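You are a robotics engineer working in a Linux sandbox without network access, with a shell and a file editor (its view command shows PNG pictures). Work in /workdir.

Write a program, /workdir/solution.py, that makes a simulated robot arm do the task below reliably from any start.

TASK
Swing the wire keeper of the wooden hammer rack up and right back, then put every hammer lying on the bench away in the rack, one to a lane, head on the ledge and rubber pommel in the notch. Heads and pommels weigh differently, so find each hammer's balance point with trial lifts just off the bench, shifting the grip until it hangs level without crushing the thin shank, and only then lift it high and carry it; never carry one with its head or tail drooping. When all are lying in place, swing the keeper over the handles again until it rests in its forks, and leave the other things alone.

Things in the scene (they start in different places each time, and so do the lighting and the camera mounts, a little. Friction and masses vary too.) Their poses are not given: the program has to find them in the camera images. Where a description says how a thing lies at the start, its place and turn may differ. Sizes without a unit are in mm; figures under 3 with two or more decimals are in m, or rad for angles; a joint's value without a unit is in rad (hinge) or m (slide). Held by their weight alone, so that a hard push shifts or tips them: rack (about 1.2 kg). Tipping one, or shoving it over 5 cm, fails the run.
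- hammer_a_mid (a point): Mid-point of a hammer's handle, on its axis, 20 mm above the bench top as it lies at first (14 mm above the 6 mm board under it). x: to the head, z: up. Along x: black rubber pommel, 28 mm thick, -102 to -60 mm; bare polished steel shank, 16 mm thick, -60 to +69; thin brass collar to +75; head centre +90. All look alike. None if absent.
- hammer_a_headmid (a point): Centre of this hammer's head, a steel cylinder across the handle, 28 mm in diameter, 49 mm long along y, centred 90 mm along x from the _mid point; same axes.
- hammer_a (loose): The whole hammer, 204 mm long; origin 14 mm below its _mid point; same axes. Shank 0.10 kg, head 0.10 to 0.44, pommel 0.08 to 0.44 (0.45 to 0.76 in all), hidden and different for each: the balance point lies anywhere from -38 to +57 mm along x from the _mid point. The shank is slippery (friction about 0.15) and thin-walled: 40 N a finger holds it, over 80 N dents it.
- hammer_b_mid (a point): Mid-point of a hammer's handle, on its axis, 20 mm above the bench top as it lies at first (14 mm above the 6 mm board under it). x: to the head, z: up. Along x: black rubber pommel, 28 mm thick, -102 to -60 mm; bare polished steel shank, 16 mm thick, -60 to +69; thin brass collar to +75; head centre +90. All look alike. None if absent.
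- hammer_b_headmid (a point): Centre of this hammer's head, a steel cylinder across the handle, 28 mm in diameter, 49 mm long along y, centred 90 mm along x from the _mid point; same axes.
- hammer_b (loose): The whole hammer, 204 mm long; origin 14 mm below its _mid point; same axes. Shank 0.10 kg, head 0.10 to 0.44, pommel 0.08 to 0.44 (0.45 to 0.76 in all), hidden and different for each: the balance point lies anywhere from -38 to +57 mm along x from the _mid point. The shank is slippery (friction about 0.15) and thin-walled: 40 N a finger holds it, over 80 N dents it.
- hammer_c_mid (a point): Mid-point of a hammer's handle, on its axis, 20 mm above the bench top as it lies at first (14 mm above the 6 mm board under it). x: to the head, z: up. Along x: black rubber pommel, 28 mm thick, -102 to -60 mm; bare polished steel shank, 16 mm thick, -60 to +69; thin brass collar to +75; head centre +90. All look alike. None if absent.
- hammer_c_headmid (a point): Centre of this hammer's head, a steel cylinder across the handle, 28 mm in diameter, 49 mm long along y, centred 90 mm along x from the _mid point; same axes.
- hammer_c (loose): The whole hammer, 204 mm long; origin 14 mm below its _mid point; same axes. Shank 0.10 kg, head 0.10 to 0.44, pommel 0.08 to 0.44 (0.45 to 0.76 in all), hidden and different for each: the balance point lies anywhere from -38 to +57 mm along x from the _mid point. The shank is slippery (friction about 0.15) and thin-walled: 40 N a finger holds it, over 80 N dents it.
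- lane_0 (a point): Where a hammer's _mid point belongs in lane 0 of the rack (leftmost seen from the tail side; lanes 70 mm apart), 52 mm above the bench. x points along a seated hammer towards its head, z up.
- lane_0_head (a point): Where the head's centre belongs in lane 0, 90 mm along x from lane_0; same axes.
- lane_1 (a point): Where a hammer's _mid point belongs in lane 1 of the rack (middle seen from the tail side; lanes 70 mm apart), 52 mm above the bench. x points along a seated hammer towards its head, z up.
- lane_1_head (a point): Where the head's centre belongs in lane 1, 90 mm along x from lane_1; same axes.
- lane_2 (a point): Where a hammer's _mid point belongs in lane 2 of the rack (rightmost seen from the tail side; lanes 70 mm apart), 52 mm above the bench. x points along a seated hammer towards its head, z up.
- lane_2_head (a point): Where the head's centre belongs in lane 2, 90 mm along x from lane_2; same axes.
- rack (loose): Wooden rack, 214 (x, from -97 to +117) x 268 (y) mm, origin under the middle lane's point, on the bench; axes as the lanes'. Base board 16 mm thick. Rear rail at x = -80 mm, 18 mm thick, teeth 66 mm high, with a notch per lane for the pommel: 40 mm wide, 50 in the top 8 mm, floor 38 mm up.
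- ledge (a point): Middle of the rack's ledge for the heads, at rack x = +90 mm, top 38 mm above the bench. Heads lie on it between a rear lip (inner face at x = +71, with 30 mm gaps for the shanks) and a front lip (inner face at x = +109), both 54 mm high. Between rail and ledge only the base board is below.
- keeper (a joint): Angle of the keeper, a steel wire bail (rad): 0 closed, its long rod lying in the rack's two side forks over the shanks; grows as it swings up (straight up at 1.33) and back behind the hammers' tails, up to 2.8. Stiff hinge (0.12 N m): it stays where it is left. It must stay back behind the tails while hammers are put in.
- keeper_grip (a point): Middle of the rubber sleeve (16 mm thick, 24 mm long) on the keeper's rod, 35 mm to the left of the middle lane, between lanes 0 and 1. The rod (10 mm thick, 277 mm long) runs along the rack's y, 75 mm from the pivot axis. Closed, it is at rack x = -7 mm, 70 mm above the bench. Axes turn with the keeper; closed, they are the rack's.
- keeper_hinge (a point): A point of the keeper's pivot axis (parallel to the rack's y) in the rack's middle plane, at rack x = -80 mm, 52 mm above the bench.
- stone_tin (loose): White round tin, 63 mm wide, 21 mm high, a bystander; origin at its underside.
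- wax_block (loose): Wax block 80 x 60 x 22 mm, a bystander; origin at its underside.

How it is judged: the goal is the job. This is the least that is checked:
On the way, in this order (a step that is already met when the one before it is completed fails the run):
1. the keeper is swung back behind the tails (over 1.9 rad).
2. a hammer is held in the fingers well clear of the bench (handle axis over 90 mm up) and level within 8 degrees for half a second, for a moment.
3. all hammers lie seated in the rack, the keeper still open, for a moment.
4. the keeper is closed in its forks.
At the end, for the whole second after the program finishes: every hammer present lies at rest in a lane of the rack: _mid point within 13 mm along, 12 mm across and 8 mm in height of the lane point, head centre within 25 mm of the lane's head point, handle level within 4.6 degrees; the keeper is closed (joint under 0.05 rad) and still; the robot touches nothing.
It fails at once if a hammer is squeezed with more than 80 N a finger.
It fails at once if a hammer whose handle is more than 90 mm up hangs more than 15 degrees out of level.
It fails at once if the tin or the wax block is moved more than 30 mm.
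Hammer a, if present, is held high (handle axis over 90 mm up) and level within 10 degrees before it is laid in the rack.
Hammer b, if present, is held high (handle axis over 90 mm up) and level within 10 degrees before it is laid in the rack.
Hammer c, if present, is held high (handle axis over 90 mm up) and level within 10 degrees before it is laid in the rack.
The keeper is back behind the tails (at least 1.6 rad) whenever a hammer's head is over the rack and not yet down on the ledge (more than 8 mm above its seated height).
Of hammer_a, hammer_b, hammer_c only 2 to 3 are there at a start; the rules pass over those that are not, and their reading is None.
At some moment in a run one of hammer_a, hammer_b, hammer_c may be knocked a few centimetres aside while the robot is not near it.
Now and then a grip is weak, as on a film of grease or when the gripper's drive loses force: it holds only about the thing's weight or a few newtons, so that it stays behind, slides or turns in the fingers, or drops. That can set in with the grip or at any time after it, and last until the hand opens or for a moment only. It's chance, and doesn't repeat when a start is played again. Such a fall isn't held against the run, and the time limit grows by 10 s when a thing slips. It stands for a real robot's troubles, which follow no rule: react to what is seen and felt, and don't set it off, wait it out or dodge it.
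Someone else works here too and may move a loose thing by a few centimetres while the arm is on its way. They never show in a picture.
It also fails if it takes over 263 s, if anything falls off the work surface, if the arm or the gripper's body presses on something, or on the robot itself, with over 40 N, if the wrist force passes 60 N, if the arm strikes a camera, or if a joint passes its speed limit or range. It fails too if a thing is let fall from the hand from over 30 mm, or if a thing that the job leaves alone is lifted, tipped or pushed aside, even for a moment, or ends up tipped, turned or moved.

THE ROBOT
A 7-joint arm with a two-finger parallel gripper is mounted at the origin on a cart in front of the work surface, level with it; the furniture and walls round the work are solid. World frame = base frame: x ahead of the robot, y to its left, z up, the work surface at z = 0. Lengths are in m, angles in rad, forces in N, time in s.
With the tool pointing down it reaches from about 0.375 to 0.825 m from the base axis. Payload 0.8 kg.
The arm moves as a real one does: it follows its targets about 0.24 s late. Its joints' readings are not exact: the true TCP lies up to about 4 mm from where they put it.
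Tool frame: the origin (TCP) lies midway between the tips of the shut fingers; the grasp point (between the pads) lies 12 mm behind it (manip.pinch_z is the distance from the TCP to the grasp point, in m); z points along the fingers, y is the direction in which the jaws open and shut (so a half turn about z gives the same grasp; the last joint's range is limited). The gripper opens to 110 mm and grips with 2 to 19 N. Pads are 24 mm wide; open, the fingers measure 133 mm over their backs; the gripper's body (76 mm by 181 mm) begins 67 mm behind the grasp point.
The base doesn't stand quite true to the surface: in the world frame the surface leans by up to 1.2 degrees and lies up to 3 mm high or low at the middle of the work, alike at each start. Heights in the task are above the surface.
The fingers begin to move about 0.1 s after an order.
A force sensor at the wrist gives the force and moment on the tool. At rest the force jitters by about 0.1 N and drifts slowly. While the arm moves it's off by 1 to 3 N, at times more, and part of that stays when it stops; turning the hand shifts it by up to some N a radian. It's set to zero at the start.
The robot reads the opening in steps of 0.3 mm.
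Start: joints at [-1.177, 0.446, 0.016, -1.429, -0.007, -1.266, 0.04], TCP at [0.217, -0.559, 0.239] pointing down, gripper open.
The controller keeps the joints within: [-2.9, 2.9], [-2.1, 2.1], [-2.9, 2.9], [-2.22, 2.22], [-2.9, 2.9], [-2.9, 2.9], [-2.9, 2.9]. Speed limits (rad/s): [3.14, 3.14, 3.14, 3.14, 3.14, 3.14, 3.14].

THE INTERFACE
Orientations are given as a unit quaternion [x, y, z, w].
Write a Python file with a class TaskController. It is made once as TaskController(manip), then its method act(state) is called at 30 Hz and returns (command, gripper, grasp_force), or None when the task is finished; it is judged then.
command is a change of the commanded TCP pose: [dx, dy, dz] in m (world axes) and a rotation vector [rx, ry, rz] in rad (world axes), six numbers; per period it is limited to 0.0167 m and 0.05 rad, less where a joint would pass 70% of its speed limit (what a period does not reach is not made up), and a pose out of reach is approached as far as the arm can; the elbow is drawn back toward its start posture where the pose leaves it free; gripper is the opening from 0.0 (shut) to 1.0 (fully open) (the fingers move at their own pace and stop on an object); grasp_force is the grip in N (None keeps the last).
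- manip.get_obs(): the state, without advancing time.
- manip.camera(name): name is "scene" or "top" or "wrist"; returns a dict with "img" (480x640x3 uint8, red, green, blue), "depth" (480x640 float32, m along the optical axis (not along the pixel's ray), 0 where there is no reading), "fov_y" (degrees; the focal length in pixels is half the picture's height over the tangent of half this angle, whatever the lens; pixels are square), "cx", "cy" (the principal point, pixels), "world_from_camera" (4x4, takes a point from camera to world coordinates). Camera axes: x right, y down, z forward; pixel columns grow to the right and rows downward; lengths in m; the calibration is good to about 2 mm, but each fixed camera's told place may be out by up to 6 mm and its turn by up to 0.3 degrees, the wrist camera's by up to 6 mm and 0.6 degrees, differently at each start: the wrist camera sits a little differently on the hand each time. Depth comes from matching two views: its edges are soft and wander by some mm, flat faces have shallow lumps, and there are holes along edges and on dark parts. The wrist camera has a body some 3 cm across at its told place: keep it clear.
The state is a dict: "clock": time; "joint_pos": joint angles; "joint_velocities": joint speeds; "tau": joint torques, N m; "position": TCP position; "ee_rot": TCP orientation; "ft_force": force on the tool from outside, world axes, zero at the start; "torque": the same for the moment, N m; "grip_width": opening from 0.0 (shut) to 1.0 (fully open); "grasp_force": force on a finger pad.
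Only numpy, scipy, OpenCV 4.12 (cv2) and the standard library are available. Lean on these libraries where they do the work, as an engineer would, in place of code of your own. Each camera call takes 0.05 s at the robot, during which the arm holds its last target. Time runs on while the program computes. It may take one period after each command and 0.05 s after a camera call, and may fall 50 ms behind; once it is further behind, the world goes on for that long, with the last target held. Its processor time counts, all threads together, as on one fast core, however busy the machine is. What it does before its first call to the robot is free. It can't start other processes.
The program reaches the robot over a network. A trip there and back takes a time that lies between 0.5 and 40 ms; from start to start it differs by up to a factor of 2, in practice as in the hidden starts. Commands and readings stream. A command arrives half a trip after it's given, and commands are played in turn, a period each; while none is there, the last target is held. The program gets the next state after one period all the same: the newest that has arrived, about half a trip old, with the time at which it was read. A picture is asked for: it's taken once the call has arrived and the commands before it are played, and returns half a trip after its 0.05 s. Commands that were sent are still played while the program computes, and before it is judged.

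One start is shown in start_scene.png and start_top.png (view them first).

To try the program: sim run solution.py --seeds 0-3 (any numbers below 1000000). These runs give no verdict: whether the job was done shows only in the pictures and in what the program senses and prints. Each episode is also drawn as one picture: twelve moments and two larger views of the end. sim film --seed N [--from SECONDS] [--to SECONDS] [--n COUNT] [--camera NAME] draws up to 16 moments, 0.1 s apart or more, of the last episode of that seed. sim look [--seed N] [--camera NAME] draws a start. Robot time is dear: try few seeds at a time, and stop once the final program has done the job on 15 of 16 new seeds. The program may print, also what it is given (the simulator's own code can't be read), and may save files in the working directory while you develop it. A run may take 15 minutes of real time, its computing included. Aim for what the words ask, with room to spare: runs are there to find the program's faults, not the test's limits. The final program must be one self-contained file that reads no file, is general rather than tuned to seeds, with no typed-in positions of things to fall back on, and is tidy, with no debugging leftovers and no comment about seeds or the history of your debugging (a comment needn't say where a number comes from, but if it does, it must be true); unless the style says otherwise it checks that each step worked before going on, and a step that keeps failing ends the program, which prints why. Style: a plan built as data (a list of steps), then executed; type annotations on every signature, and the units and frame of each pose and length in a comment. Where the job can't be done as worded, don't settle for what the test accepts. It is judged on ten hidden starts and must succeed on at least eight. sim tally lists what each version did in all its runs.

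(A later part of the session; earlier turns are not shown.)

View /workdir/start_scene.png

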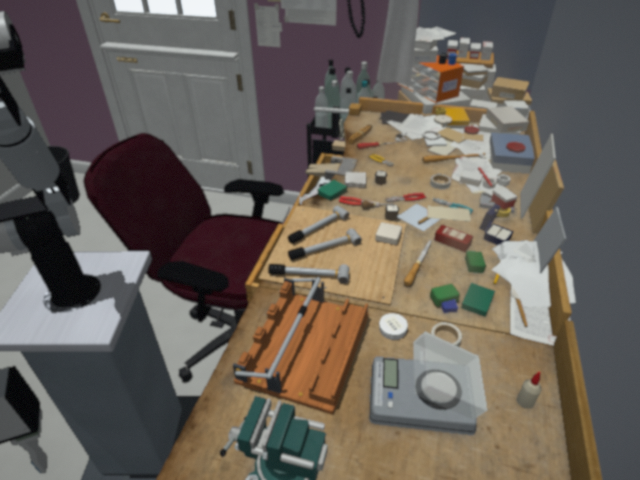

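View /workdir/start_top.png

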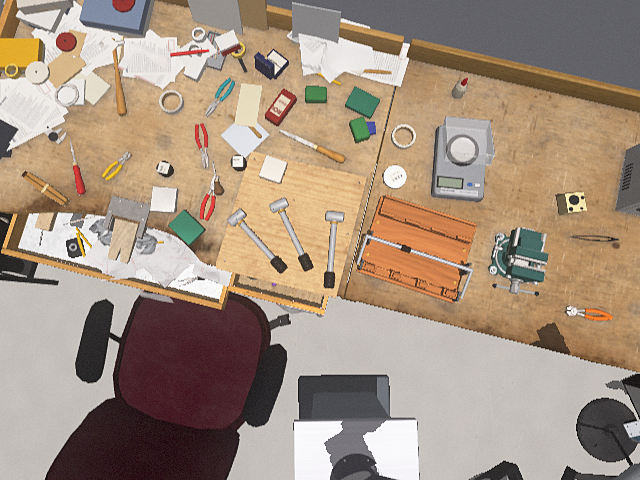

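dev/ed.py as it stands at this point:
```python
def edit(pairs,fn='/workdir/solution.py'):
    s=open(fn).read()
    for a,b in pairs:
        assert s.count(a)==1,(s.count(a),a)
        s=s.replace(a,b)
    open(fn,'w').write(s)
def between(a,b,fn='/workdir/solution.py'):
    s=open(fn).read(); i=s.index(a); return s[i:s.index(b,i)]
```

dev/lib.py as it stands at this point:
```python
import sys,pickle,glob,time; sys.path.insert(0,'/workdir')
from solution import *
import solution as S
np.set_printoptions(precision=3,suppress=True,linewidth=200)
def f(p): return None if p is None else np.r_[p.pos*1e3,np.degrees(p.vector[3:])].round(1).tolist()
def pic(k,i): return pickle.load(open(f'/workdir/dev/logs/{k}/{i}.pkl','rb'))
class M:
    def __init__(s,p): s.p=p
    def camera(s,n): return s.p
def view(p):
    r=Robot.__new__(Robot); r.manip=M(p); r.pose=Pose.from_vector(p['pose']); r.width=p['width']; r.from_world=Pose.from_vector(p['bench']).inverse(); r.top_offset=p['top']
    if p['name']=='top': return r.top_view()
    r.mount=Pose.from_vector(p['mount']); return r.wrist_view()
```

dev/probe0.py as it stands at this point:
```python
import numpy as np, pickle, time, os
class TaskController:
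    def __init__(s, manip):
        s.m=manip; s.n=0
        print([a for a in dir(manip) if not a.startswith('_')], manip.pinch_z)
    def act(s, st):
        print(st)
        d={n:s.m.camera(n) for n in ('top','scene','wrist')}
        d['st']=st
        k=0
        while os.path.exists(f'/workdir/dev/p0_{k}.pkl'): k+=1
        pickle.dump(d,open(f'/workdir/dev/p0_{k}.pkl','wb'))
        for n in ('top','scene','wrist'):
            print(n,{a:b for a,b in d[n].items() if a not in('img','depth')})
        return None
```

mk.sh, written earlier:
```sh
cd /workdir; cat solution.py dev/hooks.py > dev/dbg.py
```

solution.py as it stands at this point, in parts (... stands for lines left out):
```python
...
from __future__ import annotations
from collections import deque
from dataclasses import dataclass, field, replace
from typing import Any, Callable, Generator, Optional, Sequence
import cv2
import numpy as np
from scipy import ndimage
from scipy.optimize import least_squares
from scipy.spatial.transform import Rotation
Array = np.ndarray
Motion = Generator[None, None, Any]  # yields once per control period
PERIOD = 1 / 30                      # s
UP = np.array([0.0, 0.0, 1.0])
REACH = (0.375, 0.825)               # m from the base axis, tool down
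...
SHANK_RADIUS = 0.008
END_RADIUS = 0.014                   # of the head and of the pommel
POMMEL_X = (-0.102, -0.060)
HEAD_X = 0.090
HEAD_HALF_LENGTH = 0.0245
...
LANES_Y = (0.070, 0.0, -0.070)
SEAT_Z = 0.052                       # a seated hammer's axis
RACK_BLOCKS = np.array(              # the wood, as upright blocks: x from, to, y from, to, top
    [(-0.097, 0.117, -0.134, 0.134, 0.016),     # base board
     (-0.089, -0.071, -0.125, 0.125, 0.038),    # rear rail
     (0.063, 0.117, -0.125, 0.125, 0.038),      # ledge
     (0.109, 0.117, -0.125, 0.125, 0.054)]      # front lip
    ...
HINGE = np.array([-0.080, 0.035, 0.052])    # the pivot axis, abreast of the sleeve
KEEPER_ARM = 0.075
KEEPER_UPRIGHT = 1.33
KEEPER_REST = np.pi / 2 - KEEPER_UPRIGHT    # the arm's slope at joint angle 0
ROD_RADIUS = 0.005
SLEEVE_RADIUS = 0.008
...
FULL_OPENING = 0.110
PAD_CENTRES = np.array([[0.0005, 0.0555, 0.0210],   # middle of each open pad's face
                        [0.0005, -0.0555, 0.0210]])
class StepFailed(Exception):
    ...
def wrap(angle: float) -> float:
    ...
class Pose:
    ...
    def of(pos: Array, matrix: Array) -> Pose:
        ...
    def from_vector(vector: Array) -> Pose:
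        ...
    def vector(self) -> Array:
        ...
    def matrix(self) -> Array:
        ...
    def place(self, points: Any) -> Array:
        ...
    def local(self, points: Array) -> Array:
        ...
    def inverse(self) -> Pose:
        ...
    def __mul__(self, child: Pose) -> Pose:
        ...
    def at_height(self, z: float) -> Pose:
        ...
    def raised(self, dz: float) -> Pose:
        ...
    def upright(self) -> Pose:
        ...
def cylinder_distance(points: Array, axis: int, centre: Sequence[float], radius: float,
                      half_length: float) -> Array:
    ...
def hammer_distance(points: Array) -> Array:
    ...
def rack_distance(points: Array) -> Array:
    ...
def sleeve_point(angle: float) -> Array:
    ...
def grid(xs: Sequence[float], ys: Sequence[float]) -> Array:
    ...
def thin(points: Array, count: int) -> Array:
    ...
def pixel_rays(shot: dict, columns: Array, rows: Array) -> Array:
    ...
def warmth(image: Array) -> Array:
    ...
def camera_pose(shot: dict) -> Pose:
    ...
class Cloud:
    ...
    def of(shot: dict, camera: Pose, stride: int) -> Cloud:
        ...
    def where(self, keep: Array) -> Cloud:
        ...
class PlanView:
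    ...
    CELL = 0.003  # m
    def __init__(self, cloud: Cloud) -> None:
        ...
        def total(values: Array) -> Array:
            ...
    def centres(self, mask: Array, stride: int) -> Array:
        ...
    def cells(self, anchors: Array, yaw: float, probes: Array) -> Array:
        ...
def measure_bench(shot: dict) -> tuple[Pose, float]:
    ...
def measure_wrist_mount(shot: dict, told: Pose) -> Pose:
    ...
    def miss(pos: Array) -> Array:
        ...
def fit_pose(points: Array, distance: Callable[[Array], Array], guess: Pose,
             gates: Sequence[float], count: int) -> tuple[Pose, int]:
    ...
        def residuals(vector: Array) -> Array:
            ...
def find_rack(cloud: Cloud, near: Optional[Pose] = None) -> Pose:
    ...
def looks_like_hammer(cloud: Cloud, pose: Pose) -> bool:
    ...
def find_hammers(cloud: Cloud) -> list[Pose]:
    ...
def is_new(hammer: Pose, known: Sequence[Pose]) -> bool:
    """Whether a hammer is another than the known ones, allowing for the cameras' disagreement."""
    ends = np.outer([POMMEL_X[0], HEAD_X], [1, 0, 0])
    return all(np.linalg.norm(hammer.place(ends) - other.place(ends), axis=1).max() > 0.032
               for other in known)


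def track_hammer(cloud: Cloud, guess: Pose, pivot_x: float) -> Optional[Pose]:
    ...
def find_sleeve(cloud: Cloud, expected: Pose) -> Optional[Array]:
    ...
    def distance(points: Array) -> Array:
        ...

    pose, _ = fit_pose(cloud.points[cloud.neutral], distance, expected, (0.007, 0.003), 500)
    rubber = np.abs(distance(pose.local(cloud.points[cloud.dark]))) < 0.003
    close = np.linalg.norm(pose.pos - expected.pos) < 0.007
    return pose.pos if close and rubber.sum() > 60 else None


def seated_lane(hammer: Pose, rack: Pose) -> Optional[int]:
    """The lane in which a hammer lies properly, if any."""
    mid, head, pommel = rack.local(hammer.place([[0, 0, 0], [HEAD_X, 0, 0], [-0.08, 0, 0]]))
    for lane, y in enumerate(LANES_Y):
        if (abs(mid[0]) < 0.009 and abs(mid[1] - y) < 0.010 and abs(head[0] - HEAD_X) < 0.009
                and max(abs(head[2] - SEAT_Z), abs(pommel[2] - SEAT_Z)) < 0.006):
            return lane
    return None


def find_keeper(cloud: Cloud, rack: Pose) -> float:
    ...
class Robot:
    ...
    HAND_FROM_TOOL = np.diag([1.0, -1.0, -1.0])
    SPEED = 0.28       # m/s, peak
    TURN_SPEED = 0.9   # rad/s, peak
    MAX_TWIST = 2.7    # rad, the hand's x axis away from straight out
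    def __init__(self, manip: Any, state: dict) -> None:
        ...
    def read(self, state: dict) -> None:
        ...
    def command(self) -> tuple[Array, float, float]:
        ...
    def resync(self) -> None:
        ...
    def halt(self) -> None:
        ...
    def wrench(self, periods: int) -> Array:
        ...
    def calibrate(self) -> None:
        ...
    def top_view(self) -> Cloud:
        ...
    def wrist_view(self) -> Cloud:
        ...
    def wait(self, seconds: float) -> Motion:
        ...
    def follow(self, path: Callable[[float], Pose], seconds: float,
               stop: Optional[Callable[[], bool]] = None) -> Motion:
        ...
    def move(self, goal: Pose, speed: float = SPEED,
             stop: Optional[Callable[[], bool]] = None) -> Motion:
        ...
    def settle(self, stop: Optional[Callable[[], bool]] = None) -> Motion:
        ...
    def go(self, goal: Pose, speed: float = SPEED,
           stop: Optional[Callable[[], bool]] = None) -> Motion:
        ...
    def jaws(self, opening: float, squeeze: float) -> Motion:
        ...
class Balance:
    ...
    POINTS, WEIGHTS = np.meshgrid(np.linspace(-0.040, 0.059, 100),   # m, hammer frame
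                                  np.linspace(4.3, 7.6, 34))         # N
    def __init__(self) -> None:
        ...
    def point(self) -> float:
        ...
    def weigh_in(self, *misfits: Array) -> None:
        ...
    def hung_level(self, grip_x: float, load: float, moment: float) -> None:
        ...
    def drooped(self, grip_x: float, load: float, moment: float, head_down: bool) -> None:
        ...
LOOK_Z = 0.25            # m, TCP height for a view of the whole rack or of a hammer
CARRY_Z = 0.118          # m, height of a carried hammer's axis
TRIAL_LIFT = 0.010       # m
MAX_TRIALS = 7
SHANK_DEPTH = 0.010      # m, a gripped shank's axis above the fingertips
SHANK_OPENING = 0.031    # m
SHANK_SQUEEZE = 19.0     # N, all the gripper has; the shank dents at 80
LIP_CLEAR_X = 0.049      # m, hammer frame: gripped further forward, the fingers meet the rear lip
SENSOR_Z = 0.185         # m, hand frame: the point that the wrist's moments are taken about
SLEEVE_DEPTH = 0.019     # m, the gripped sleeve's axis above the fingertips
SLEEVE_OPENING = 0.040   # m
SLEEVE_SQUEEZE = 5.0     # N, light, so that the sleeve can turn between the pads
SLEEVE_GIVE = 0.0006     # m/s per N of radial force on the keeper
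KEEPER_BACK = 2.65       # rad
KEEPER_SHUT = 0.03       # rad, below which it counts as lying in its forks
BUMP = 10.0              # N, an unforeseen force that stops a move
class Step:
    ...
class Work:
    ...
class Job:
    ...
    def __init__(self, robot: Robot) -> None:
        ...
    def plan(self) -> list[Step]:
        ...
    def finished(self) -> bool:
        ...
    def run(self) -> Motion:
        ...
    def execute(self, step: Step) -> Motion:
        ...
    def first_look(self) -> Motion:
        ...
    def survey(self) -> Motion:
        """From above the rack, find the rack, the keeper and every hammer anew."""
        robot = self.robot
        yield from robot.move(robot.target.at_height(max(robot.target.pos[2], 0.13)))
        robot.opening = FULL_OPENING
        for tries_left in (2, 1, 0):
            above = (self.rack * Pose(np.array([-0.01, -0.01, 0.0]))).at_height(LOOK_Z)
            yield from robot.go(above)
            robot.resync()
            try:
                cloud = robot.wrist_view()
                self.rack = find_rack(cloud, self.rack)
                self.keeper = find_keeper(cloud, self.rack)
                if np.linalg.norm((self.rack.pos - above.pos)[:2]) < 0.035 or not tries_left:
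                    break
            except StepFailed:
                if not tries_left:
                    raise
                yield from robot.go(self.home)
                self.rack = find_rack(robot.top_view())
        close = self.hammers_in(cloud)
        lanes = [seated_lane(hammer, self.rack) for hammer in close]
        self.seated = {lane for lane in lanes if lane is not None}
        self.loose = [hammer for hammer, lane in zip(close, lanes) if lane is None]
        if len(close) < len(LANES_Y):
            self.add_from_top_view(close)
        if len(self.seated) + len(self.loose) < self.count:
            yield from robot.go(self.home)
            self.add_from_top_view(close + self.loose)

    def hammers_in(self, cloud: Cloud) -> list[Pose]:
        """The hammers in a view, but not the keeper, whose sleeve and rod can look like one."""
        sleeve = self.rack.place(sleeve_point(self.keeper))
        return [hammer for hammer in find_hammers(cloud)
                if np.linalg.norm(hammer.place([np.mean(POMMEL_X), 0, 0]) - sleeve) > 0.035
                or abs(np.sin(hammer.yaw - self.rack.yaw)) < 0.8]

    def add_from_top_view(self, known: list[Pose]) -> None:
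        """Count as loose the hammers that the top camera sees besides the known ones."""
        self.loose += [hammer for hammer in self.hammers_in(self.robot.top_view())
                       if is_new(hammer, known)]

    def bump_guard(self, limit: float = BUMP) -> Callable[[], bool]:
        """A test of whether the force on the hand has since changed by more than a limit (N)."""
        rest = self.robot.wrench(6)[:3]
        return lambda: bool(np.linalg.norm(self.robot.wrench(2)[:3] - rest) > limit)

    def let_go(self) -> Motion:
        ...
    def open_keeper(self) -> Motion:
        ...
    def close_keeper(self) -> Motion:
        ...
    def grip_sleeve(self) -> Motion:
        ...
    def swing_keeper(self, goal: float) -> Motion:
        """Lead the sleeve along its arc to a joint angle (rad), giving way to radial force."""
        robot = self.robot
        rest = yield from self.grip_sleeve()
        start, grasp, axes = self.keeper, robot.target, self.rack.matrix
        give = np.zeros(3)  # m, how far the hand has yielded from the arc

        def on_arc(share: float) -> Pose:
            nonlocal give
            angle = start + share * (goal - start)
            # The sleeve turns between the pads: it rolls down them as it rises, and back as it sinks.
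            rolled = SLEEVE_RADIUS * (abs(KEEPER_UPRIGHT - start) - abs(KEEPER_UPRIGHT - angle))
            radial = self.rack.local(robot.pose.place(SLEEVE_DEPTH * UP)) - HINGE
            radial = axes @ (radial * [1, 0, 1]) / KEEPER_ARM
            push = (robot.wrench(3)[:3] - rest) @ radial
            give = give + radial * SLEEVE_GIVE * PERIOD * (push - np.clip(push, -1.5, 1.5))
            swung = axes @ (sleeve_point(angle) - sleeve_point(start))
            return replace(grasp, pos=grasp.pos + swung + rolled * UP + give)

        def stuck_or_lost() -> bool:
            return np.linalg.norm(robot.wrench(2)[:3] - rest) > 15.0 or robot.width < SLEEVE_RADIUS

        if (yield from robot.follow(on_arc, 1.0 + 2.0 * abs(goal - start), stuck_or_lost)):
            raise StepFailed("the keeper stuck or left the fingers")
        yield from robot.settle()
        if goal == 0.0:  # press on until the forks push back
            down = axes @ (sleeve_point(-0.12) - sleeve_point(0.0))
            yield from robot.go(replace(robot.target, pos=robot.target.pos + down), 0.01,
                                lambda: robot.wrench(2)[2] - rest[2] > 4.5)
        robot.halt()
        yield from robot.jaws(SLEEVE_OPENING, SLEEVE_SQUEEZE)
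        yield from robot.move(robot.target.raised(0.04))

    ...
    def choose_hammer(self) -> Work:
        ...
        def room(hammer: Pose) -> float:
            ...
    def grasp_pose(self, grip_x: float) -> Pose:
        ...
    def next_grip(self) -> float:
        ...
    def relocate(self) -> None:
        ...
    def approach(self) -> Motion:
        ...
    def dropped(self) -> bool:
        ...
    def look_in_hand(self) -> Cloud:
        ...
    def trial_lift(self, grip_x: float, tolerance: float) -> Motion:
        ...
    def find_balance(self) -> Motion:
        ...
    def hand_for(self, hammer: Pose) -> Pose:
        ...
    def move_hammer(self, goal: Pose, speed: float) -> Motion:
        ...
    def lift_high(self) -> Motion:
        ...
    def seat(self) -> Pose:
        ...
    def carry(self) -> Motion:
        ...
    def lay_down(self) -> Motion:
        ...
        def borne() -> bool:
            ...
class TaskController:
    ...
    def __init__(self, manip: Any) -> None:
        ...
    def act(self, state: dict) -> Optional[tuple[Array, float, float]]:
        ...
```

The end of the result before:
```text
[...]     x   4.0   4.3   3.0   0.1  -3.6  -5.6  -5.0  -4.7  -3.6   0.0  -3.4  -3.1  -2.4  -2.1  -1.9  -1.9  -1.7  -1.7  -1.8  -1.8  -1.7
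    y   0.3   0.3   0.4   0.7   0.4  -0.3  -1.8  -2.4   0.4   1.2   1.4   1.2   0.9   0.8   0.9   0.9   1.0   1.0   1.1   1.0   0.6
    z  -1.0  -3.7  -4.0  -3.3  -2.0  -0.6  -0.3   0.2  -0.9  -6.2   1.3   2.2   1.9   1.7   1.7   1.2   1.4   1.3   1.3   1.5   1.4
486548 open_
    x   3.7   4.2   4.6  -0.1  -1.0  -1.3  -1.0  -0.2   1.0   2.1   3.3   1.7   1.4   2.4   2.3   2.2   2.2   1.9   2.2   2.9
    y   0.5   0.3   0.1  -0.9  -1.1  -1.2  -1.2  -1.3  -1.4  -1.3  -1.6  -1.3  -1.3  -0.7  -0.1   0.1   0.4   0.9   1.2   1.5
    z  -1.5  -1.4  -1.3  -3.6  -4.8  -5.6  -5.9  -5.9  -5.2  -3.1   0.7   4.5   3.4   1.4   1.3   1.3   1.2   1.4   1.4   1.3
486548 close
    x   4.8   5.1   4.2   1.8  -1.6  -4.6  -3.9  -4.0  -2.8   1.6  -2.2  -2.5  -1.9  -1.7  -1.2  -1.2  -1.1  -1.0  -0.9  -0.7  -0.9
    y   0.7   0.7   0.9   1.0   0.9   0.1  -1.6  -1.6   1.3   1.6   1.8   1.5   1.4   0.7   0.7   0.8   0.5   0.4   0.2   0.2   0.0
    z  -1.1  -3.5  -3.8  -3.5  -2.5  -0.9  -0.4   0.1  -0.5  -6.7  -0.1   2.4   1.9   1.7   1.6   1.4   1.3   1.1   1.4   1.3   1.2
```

```bash
cd /workdir/dev; python3 - <<'E'
from ed import *
edit([
("""    return all(np.linalg.norm(hammer.place(ends) - other.place(ends), axis=1).max() > 0.032
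               for other in known)""","""    return all(np.linalg.norm((hammer.place(ends) - other.place(ends))[:, :2], axis=1).max() > 0.032
               for other in known)"""),
(between("        if len(close) < len(LANES_Y):","    def hammers_in"),'''        if len(close) < len(LANES_Y):  # the arm half hides the rack from the top camera
            self.loose += [hammer for hammer in self.hammers_in(robot.top_view())
                           if is_new(hammer, close) and not over_rack(hammer, self.rack)]
        if len(self.seated) + len(self.loose) < self.count:
            yield from robot.go(self.home)
            self.loose += [hammer for hammer in self.hammers_in(robot.top_view())
                           if is_new(hammer, close + self.loose)]

'''),
(between("    def add_from_top_view","    def bump_guard"),""),
("def seated_lane(",'''def over_rack(hammer: Pose, rack: Pose) -> bool:
    """Whether a hammer's mid-point is over the rack's base board."""
    x, y, _ = rack.local(hammer.pos)
    x_from, x_to, y_from, y_to, _ = RACK_BLOCKS[0]
    return x_from < x < x_to and y_from < y < y_to


def seated_lane('''),
(between("            # The sleeve turns between","            radial = self.rack.local"),'''            # The sleeve turns between the pads, and so rolls down them for as long as it rises.
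            risen = abs(KEEPER_UPRIGHT - start) - abs(KEEPER_UPRIGHT - angle)
            sunk = max(0.0, (abs(angle - start) - risen) / 2)
            rolled = SLEEVE_RADIUS * (risen + 0.4 * sunk)
'''),
("sleeve_point(-0.12) - sleeve_point(0.0)","sleeve_point(-0.18) - sleeve_point(0.0)"),
])
E
cat > inject.py <<'E'

_TC2=TaskController
class TaskController(_TC2):
    n=0; weak=False; cnt=0; last=''
    def act(s,st):
        out=super().act(st)
        if out is None: return None
        tag=_LOG[-1]['tag']; r=s.robot
        mode=int(abs(_PICS[0]['world_from_camera'][0,3])*1e6)%4
        if s.n==0 and not s.weak and tag.startswith('carry'):
            s.cnt+=1
            j=s.motion.gi_frame.f_locals['self']; y=j.rack.local(r.pose.pos)[1]
            if y<[.2,.14,.10,.075][mode]: s.weak=True; s.n=1; print('INJECT drop',mode,round(r.clock,1),y)
        if s.weak and r.opening>0.01: s.weak=False
        return out[0],out[1],(2.0 if s.weak else out[2])
E
sh mk.sh; cat dbg.py inject.py > inj.py; cd ..; time sim run dev/inj.py --seeds 6-9
```

```text
seed 6: ran (2.24 s, 0.47 s of it while the program computed)
  peaks (forces smoothed over 0.04 s; joint_speed as a share of its limit): {'wrist_N': 0.1, 'joint_speed': 0.0}
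  printed:
    giving up: no hammer is in view
    log 469050
    wall 6 cam 23 pics 3
seed 7: ran (180.74 s, 5.73 s of it while the program computed)
  peaks (forces smoothed over 0.04 s; joint_speed as a share of its limit): {'wrist_N': 16.08, 'joint_speed': 0.27}; upsets: ['hammer_a knocked at 49.2 s']
  printed:
    25 s, swing the keeper back: ok
       trial at +8 mm: droop -5.2 deg, load 4.9 N, moment -0.068 N m
       trial at -20 mm: droop -0.6 deg, load 5.8 N, moment -0.028 N m
       trial at -25 mm: droop -0.1 deg, load 5.7 N, moment -0.004 N m
    INJECT drop 2 49.1 0.09784649265685956
    58 s, put hammer 1 away: the hammer slipped out of the fingers
       trial at -26 mm: droop +5.0 deg, load 3.6 N, moment +0.099 N m
       trial at -24 mm: droop +4.5 deg, load 3.4 N, moment +0.097 N m
       trial at +24 mm: the hammer stayed behind
       trial at +24 mm: droop +7.8 deg, load 5.2 N, moment +0.046 N m
       trial at +38 mm: droop +0.3 deg, load 6.2 N, moment +0.069 N m
       trial at +49 mm: droop +0.0 deg, load 6.2 N, moment -0.003 N m
    110 s, put hammer 1 away: the hammer caught on the rack
    133 s, put hammer 1 away: the hammer is not where it was
    156 s, put hammer 1 away: the hammer is not where it was
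    179 s, put hammer 1 away: the hammer is not where it was
    giving up: could not put hammer 1 away in 5 tries (the hammer is not where it was)
    log 485678
    wall 321 cam 98 pics 65
seed 8: ran (124.21 s, 3.37 s of it while the program computed)
  peaks (forces smoothed over 0.04 s; joint_speed as a share of its limit): {'wrist_N': 10.0, 'joint_speed': 0.26}; upsets: ['hammer_c knocked at 15.1 s', 'hammer_a was moved 16 mm at 31.6 s']
  printed:
    25 s, swing the keeper back: ok
       trial at +9 mm: droop +0.5 deg, load 5.6 N, moment +0.069 N m
       trial at +21 mm: droop +0.0 deg, load 5.5 N, moment -0.003 N m
    INJECT drop 0 44.6 0.19540376748451968
    49 s, put hammer 1 away: the hammer slipped out of the fingers
       trial at +21 mm: droop +0.1 deg, load 5.6 N, moment +0.004 N m
    69 s, put hammer 1 away: ok
       trial at +9 mm: droop +6.9 deg, load 4.9 N, moment +0.070 N m
       trial at +35 mm: droop +0.5 deg, load 6.2 N, moment +0.066 N m
       trial at +46 mm: droop -0.2 deg, load 6.2 N, moment -0.004 N m
    101 s, put hammer 2 away: ok
    122 s, close the keeper: ok
    done: 2 hammers in the rack, keeper closed
    log 460053
    wall 213 cam 76 pics 41
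seed 9: ran (103.17 s, 4.08 s of it while the program computed)
  peaks (forces smoothed over 0.04 s; joint_speed as a share of its limit): {'wrist_N': 5.5, 'joint_speed': 0.27}; upsets: ['hammer_c knocked at 37.9 s', 'hammer_a was moved 22 mm at 46.1 s']
  printed:
    24 s, swing the keeper back: ok
    33 s, put hammer 1 away: the hammer is not in the wrist camera's view
    42 s, put hammer 1 away: the hammer is not in the wrist camera's view
       trial at +9 mm: droop +5.7 deg, load 5.4 N, moment +0.052 N m
       trial at +29 mm: droop -0.1 deg, load 5.5 N, moment -0.017 N m
    INJECT drop 3 62.5 0.0733107112642523
    66 s, put hammer 1 away: ok
    73 s, put hammer 2 away: the hammer is not in the wrist camera's view
    80 s, put hammer 2 away: the hammer is not in the wrist camera's view
    87 s, put hammer 2 away: the hammer is not in the wrist camera's view
    94 s, put hammer 2 away: the hammer is not in the wrist camera's view
    101 s, put hammer 2 away: the hammer is not in the wrist camera's view
    giving up: could not put hammer 2 away in 5 tries (the hammer is not in the wrist camera's view)
    log 458836
    wall 187 cam 84 pics 38
seed 6 drawn, picture: /workdir/pics/film_21_6.png
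seed 7 drawn, picture: /workdir/pics/film_21_7.png
seed 8 drawn, picture: /workdir/pics/film_21_8.png
seed 9 drawn, picture: /workdir/pics/film_21_9.png
4 run

real	6m18.478s
user	0m0.056s
sys	0m0.012s
```

```bash
cd /workdir/dev; grep -E 'hammers|PRINT' logs/458836/ev.txt | cut -c1-220 | head -24;  sed -n '/INJECT/,$p' logs/485678/ev.txt | cut -c1-230 | head -60; python3 -c "
from lib import *
def cls(p):
    im=p['img'];w=warmth(im);v=im.max(-1);d=(v<.38*np.percentile(v,70))&(w<.16)
    o=np.zeros_like(im);o[w<.09]=200;o[d]=(0,0,255);return o
P=[pic(469050,2),pic(458836,9)]
print([p['name'] for p in P])
cv2.imwrite('o.png',np.vstack([np.hstack([p['img'][...,::-1],cls(p)]) for p in P]))"
```

View /workdir/dev/o.png

```text
   0.3 find_hammers first_look pic 2 [[617.5, 138.3, 16.0, 17.8, 0.0, 4.6], [612.4, 244.5, 14.7, 36.3, -0.6, -4.8]]
   4.3 find_hammers hammers_in pic 3 []
   4.3 find_hammers hammers_in pic 4 [[615.6, 136.4, 15.7, 18.5, 1.4, -9.2], [613.1, 245.9, 14.1, 35.6, -0.3, -0.5]]
  24.5 find_hammers hammers_in pic 7 [[380.8, -165.4, 56.7, -103.3, -0.8, 24.1]]
  24.5 find_hammers hammers_in pic 8 [[614.8, 137.3, 15.9, 18.3, 0.3, -7.2], [614.2, 245.7, 13.6, 35.7, -0.6, 12.8]]
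  24.5 PRINT 24 s, swing the keeper back: ok
  28.2 find_hammers hammers_in pic 9 []
  33.0 find_hammers hammers_in pic 10 []
  33.0 find_hammers hammers_in pic 11 [[616.3, 136.8, 16.4, 19.9, -1.0, -7.5], [612.7, 244.8, 14.8, 36.3, 0.9, -6.9]]
  33.0 PRINT 33 s, put hammer 1 away: the hammer is not in the wrist camera's view
  36.7 find_hammers hammers_in pic 12 []
  41.5 find_hammers hammers_in pic 13 []
  41.5 find_hammers hammers_in pic 14 [[616.4, 136.0, 16.1, 18.9, -0.6, -7.7], [576.3, 278.9, 14.9, 38.2, 0.2, 0.1]]
  41.5 PRINT 42 s, put hammer 1 away: the hammer is not in the wrist camera's view
  45.3 find_hammers hammers_in pic 15 [[567.8, 278.8, 21.9, 37.1, 0.1, -0.5]]
  51.9 PRINT    trial at +9 mm: droop +5.7 deg, load 5.4 N, moment +0.052 N m
  57.1 PRINT    trial at +29 mm: droop -0.1 deg, load 5.5 N, moment -0.017 N m
  62.5 PRINT INJECT drop 3 62.5 0.0733107112642523
  66.0 find_hammers hammers_in pic 21 [[573.0, -110.6, 55.1, -18.1, -0.2, -0.1]]
  66.0 find_hammers hammers_in pic 22 [[578.5, -109.3, 46.5, -21.1, 0.2, 7.1], [600.1, 127.5, 17.0, 19.7, 0.5, -7.0]]
  66.0 PRINT 66 s, put hammer 1 away: ok
  69.0 find_hammers hammers_in pic 23 []
  73.3 find_hammers hammers_in pic 24 [[573.1, -110.7, 55.3, -18.1, -0.1, -0.1]]
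  73.3 find_hammers hammers_in pic 25 [[579.5, -108.3, 45.4, -21.5, 0.0, 3.0], [598.6, 127.2, 16.2, 20.4, -0.1, -7.3]]
  49.1 PRINT INJECT drop 2 49.1 0.09784649265685956
  53.4 find_rack survey pic 17 [541.5, -186.4, 2.6, -10.7, 0.0, 0.0]
  53.4 find_keeper survey pic 17 2.66
  53.4 find_hammers hammers_in pic 17 []
  53.4 find_hammers hammers_in pic 18 [[558.7, 46.8, 14.4, 0.5, -1.8, 2.3]]
  58.0 find_hammers hammers_in pic 19 [[557.6, 47.0, 16.9, 1.9, 0.8, -3.8]]
  58.0 PRINT 58 s, put hammer 1 away: the hammer slipped out of the fingers
  62.7 find_hammers hammers_in pic 20 [[556.2, 47.9, 21.6, 1.5, 1.0, 0.2]]
  65.1 track_hammer relocate pic 21 ([557.7, 47.6, 21.7, 1.6, 0.9, -1.3], 'hand', [28.9, 0.3, -30.0, 0.1, 0.8, -1.3])
  69.4 track_hammer look_in_hand pic 22 ([558.4, 47.4, 29.8, 1.7, 5.7, -1.3], 'hand', [26.2, 0.1, 6.9, 0.1, 5.8, -1.3])
  69.4 PRINT    trial at -26 mm: droop +5.0 deg, load 3.6 N, moment +0.099 N m
  71.1 track_hammer relocate pic 23 ([560.2, 47.6, 22.0, 1.9, 0.8, -1.3], 'hand', [27.4, 0.2, 10.0, 0.3, 1.0, -1.3])
  74.4 track_hammer look_in_hand pic 24 ([560.9, 47.2, 29.2, 2.0, 5.3, 7.0], 'hand', [23.4, 0.1, 6.3, 0.2, 5.4, 7.0])
  74.4 PRINT    trial at -24 mm: droop +4.5 deg, load 3.4 N, moment +0.097 N m
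  76.0 track_hammer relocate pic 25 ([562.2, 47.7, 22.0, 2.2, 0.8, -1.3], 'hand', [23.9, 0.2, 9.8, 0.3, 0.9, -1.3])
  80.0 PRINT    trial at +24 mm: the hammer stayed behind
  80.6 track_hammer relocate pic 26 ([563.0, 47.3, 22.8, 2.4, 0.9, -0.3], 'hand', [-24.2, 0.0, -1.1, 0.2, 1.2, -0.3])
  84.2 track_hammer look_in_hand pic 27 ([562.3, 46.9, 34.6, 2.7, 8.8, -0.6], 'hand', [-24.1, -0.2, 11.5, 0.3, 8.8, -0.6])
  84.2 PRINT    trial at +24 mm: droop +7.8 deg, load 5.2 N, moment +0.046 N m
  85.8 track_hammer relocate pic 28 ([564.1, 47.0, 22.6, 2.8, 1.1, -0.0], 'hand', [-23.3, 0.4, 10.3, 0.4, 1.3, 0.0])
  89.3 track_hammer look_in_hand pic 29 ([563.8, 46.3, 32.8, 3.1, 1.4, -0.2], 'hand', [-38.1, -0.2, 10.2, 0.3, 1.5, -0.2])
  89.3 PRINT    trial at +38 mm: droop +0.3 deg, load 6.2 N, moment +0.069 N m
  91.0 track_hammer relocate pic 30 ([565.4, 46.5, 22.6, 2.9, 1.0, -0.6], 'hand', [-37.1, 0.1, 10.5, 0.1, 1.2, -0.5])
  94.5 track_hammer look_in_hand pic 31 ([565.3, 45.6, 32.6, 3.2, 1.0, -0.6], 'hand', [-49.1, -0.3, 10.2, 0.3, 1.1, -0.6])
  94.5 PRINT    trial at +49 mm: droop +0.0 deg, load 6.2 N, moment -0.003 N m
  96.5 track_hammer look_in_hand pic 32 ([565.2, 45.7, 118.3, 3.0, -0.1, -0.3], 'hand', [-49.1, -0.1, 10.2, 0.1, 1.1, -0.3])
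  98.6 track_hammer look_in_hand pic 33 ([552.2, -118.8, 118.7, -10.4, -0.0, -0.2], 'hand', [-49.0, -0.4, 10.3, 0.4, 1.2, -0.2])
  98.6 find_rack carry pic 33 [541.6, -188.1, 3.6, -10.9, 0.0, 0.0]
  99.8 track_hammer look_in_hand pic 34 ([553.9, -118.7, 90.9, -11.2, -4.1, -5.0], 'hand', [-49.1, -0.3, 6.8, 0.1, -2.7, -5.0])
 105.1 find_rack survey pic 35 [541.4, -187.2, 2.8, -10.9, 0.0, 0.0]
 105.1 find_keeper survey pic 35 2.662
 105.1 find_hammers hammers_in pic 35 [[552.7, -126.2, 63.9, -13.5, -6.6, -3.8]]
 105.1 find_hammers hammers_in pic 36 [[559.3, -130.8, 55.1, -14.5, -9.2, -1.5]]
 109.8 find_hammers hammers_in pic 37 [[558.3, -129.3, 54.6, -15.8, -7.5, -2.4]]
 109.8 PRINT 110 s, put hammer 1 away: the hammer caught on the rack
 113.5 find_hammers hammers_in pic 38 [[551.5, -125.9, 63.8, -13.1, -6.7, -4.9]]
 116.3 track_hammer relocate pic 39 (None, 'hand', None)
 118.6 find_hammers hammers_in pic 40 [[551.8, -126.1, 63.7, -13.1, -6.7, -4.3]]
 120.6 track_hammer relocate pic 41 (None, 'hand', None)
 123.0 find_hammers hammers_in pic 42 [[551.6, -125.8, 63.8, -13.2, -6.7, -4.2]]
 125.0 track_hammer relocate pic 43 (None, 'hand', None)
 128.1 find_rack survey pic 44 [541.5, -186.2, 2.8, -11.1, 0.0, 0.0]
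 128.1 find_keeper survey pic 44 2.663
 128.1 find_hammers hammers_in pic 44 [[552.4, -126.3, 63.9, -13.9, -6.7, -4.1]]
 128.1 find_hammers hammers_in pic 45 [[560.3, -112.7, 65.1, -16.5, 3.5, -1.3]]
 132.7 find_hammers hammers_in pic 46 [[556.7, -129.4, 55.8, -16.1, -7.0, 2.4]]
 132.7 PRINT 133 s, put hammer 1 away: the hammer is not where it was
 136.8 find_hammers hammers_in pic 47 [[551.9, -126.0, 63.8, -13.5, -6.7, -4.7]]
 139.3 track_hammer relocate pic 48 (None, 'hand', None)
 141.7 find_hammers hammers_in pic 49 [[554.1, -111.4, 75.7, -16.9, 1.5, -4.4]]
 143.7 track_hammer relocate pic 50 (None, 'hand', None)
 146.0 find_hammers hammers_in pic 51 [[552.1, -126.5, 63.5, -12.9, -6.6, -4.7]]
 148.2 track_hammer relocate pic 52 (None, 'hand', None)
 151.0 find_rack survey pic 53 [541.5, -187.1, 2.7, -10.8, 0.0, 0.0]
 151.0 find_keeper survey pic 53 2.662
 151.0 find_hammers hammers_in pic 53 [[552.7, -125.8, 64.1, -13.7, -6.5, -4.7]]
 151.0 find_hammers hammers_in pic 54 [[558.7, -128.8, 56.0, -15.1, -7.5, 0.6]]
 155.8 find_hammers hammers_in pic 55 [[556.7, -128.8, 54.2, -14.1, -9.1, 2.1]]
 155.8 PRINT 156 s, put hammer 1 away: the hammer is not where it was
 159.7 find_hammers hammers_in pic 56 [[551.6, -126.4, 63.7, -13.6, -6.8, -4.4]]
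['top', 'wrist']
```

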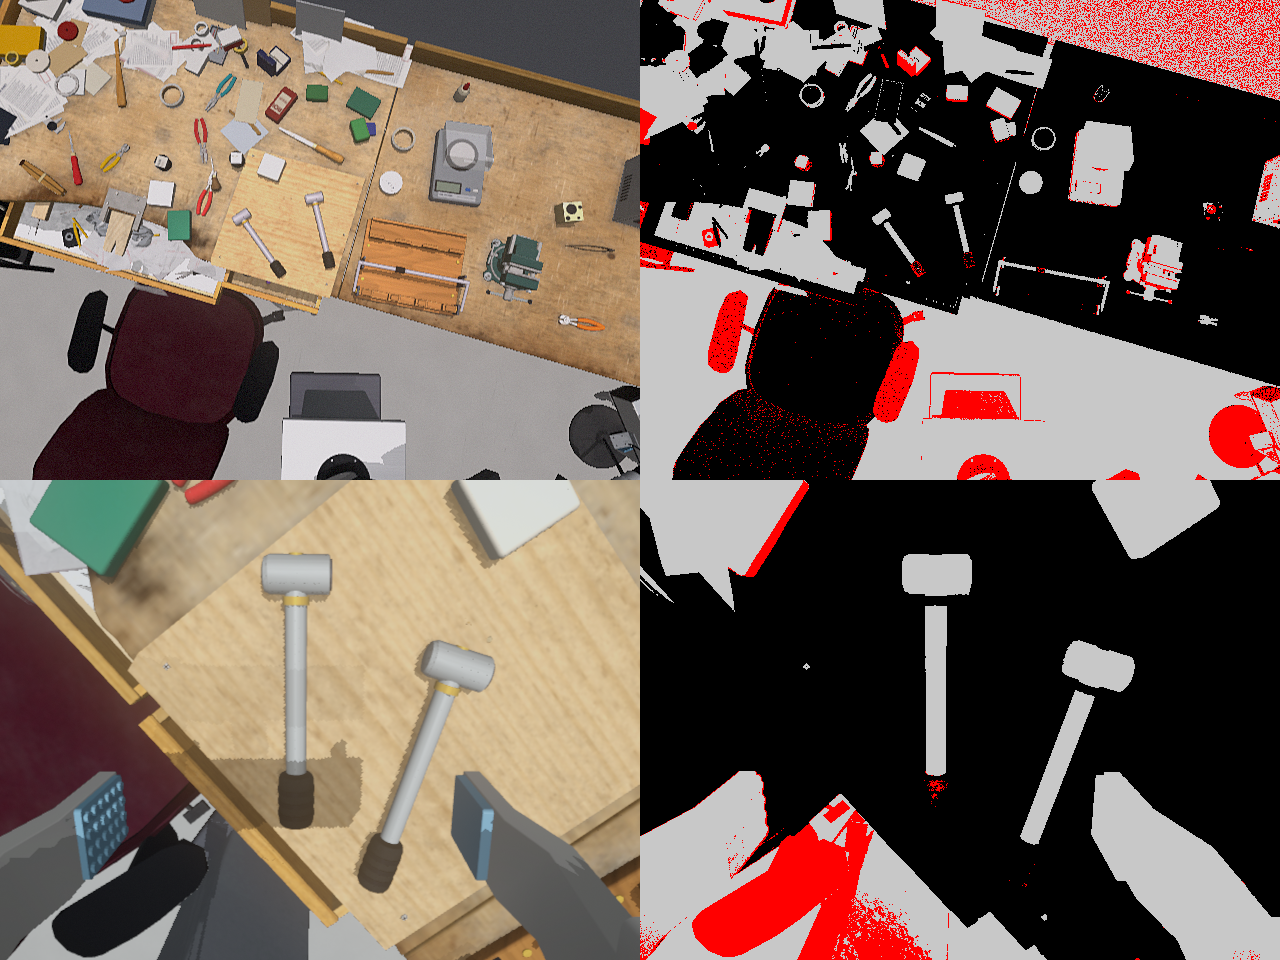

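```bash
cd /workdir/dev; python3 -c "
from lib import *
cv2.imwrite('o.png',np.vstack([np.hstack([pic(485678,i)['img'][...,::-1] for i in r]) for r in ((17,19),(35,39))]))"
mkdir -p starts; cat > probe0.py <<'E'
import numpy as np, pickle
class TaskController:
    def __init__(s, manip): s.m=manip
    def act(s, st):
        d={n:s.m.camera(n) for n in ('top','wrist')}; d['st']=st
        k=f"{abs(d['top']['world_from_camera'][0,3])*1e6:.0f}"; print(k)
        pickle.dump(d,open(f'/workdir/dev/starts/{k}.pkl','wb'))
E
cd ..; sim run dev/probe0.py --seeds 10-29 | grep -E '^    [0-9]' | tr -d '\n'; cd dev; for i in 0 1 2 3 4 5; do cp p0_$i.pkl starts/p$i.pkl; done; python3 -c "
from lib import *
I=[pickle.load(open(g,'rb'))['top']['img'][160:310,205:365,::-1] for g in sorted(glob.glob('starts/4*')+glob.glob('starts/5*'))]
cv2.imwrite('o2.png',cv2.resize(np.vstack([np.hstack(I[i:i+5]) for i in range(0,20,5)]),None,fx=1.6,fy=1.6,interpolation=cv2.INTER_CUBIC))"
```

View /workdir/dev/o.png

View /workdir/dev/o2.png

```text
    473909    461899    465879    484823    460727    464482    458738    481624    455735    466279    491263    483917    487304    468159    483167    466620    463701    473321    456046    484396
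```

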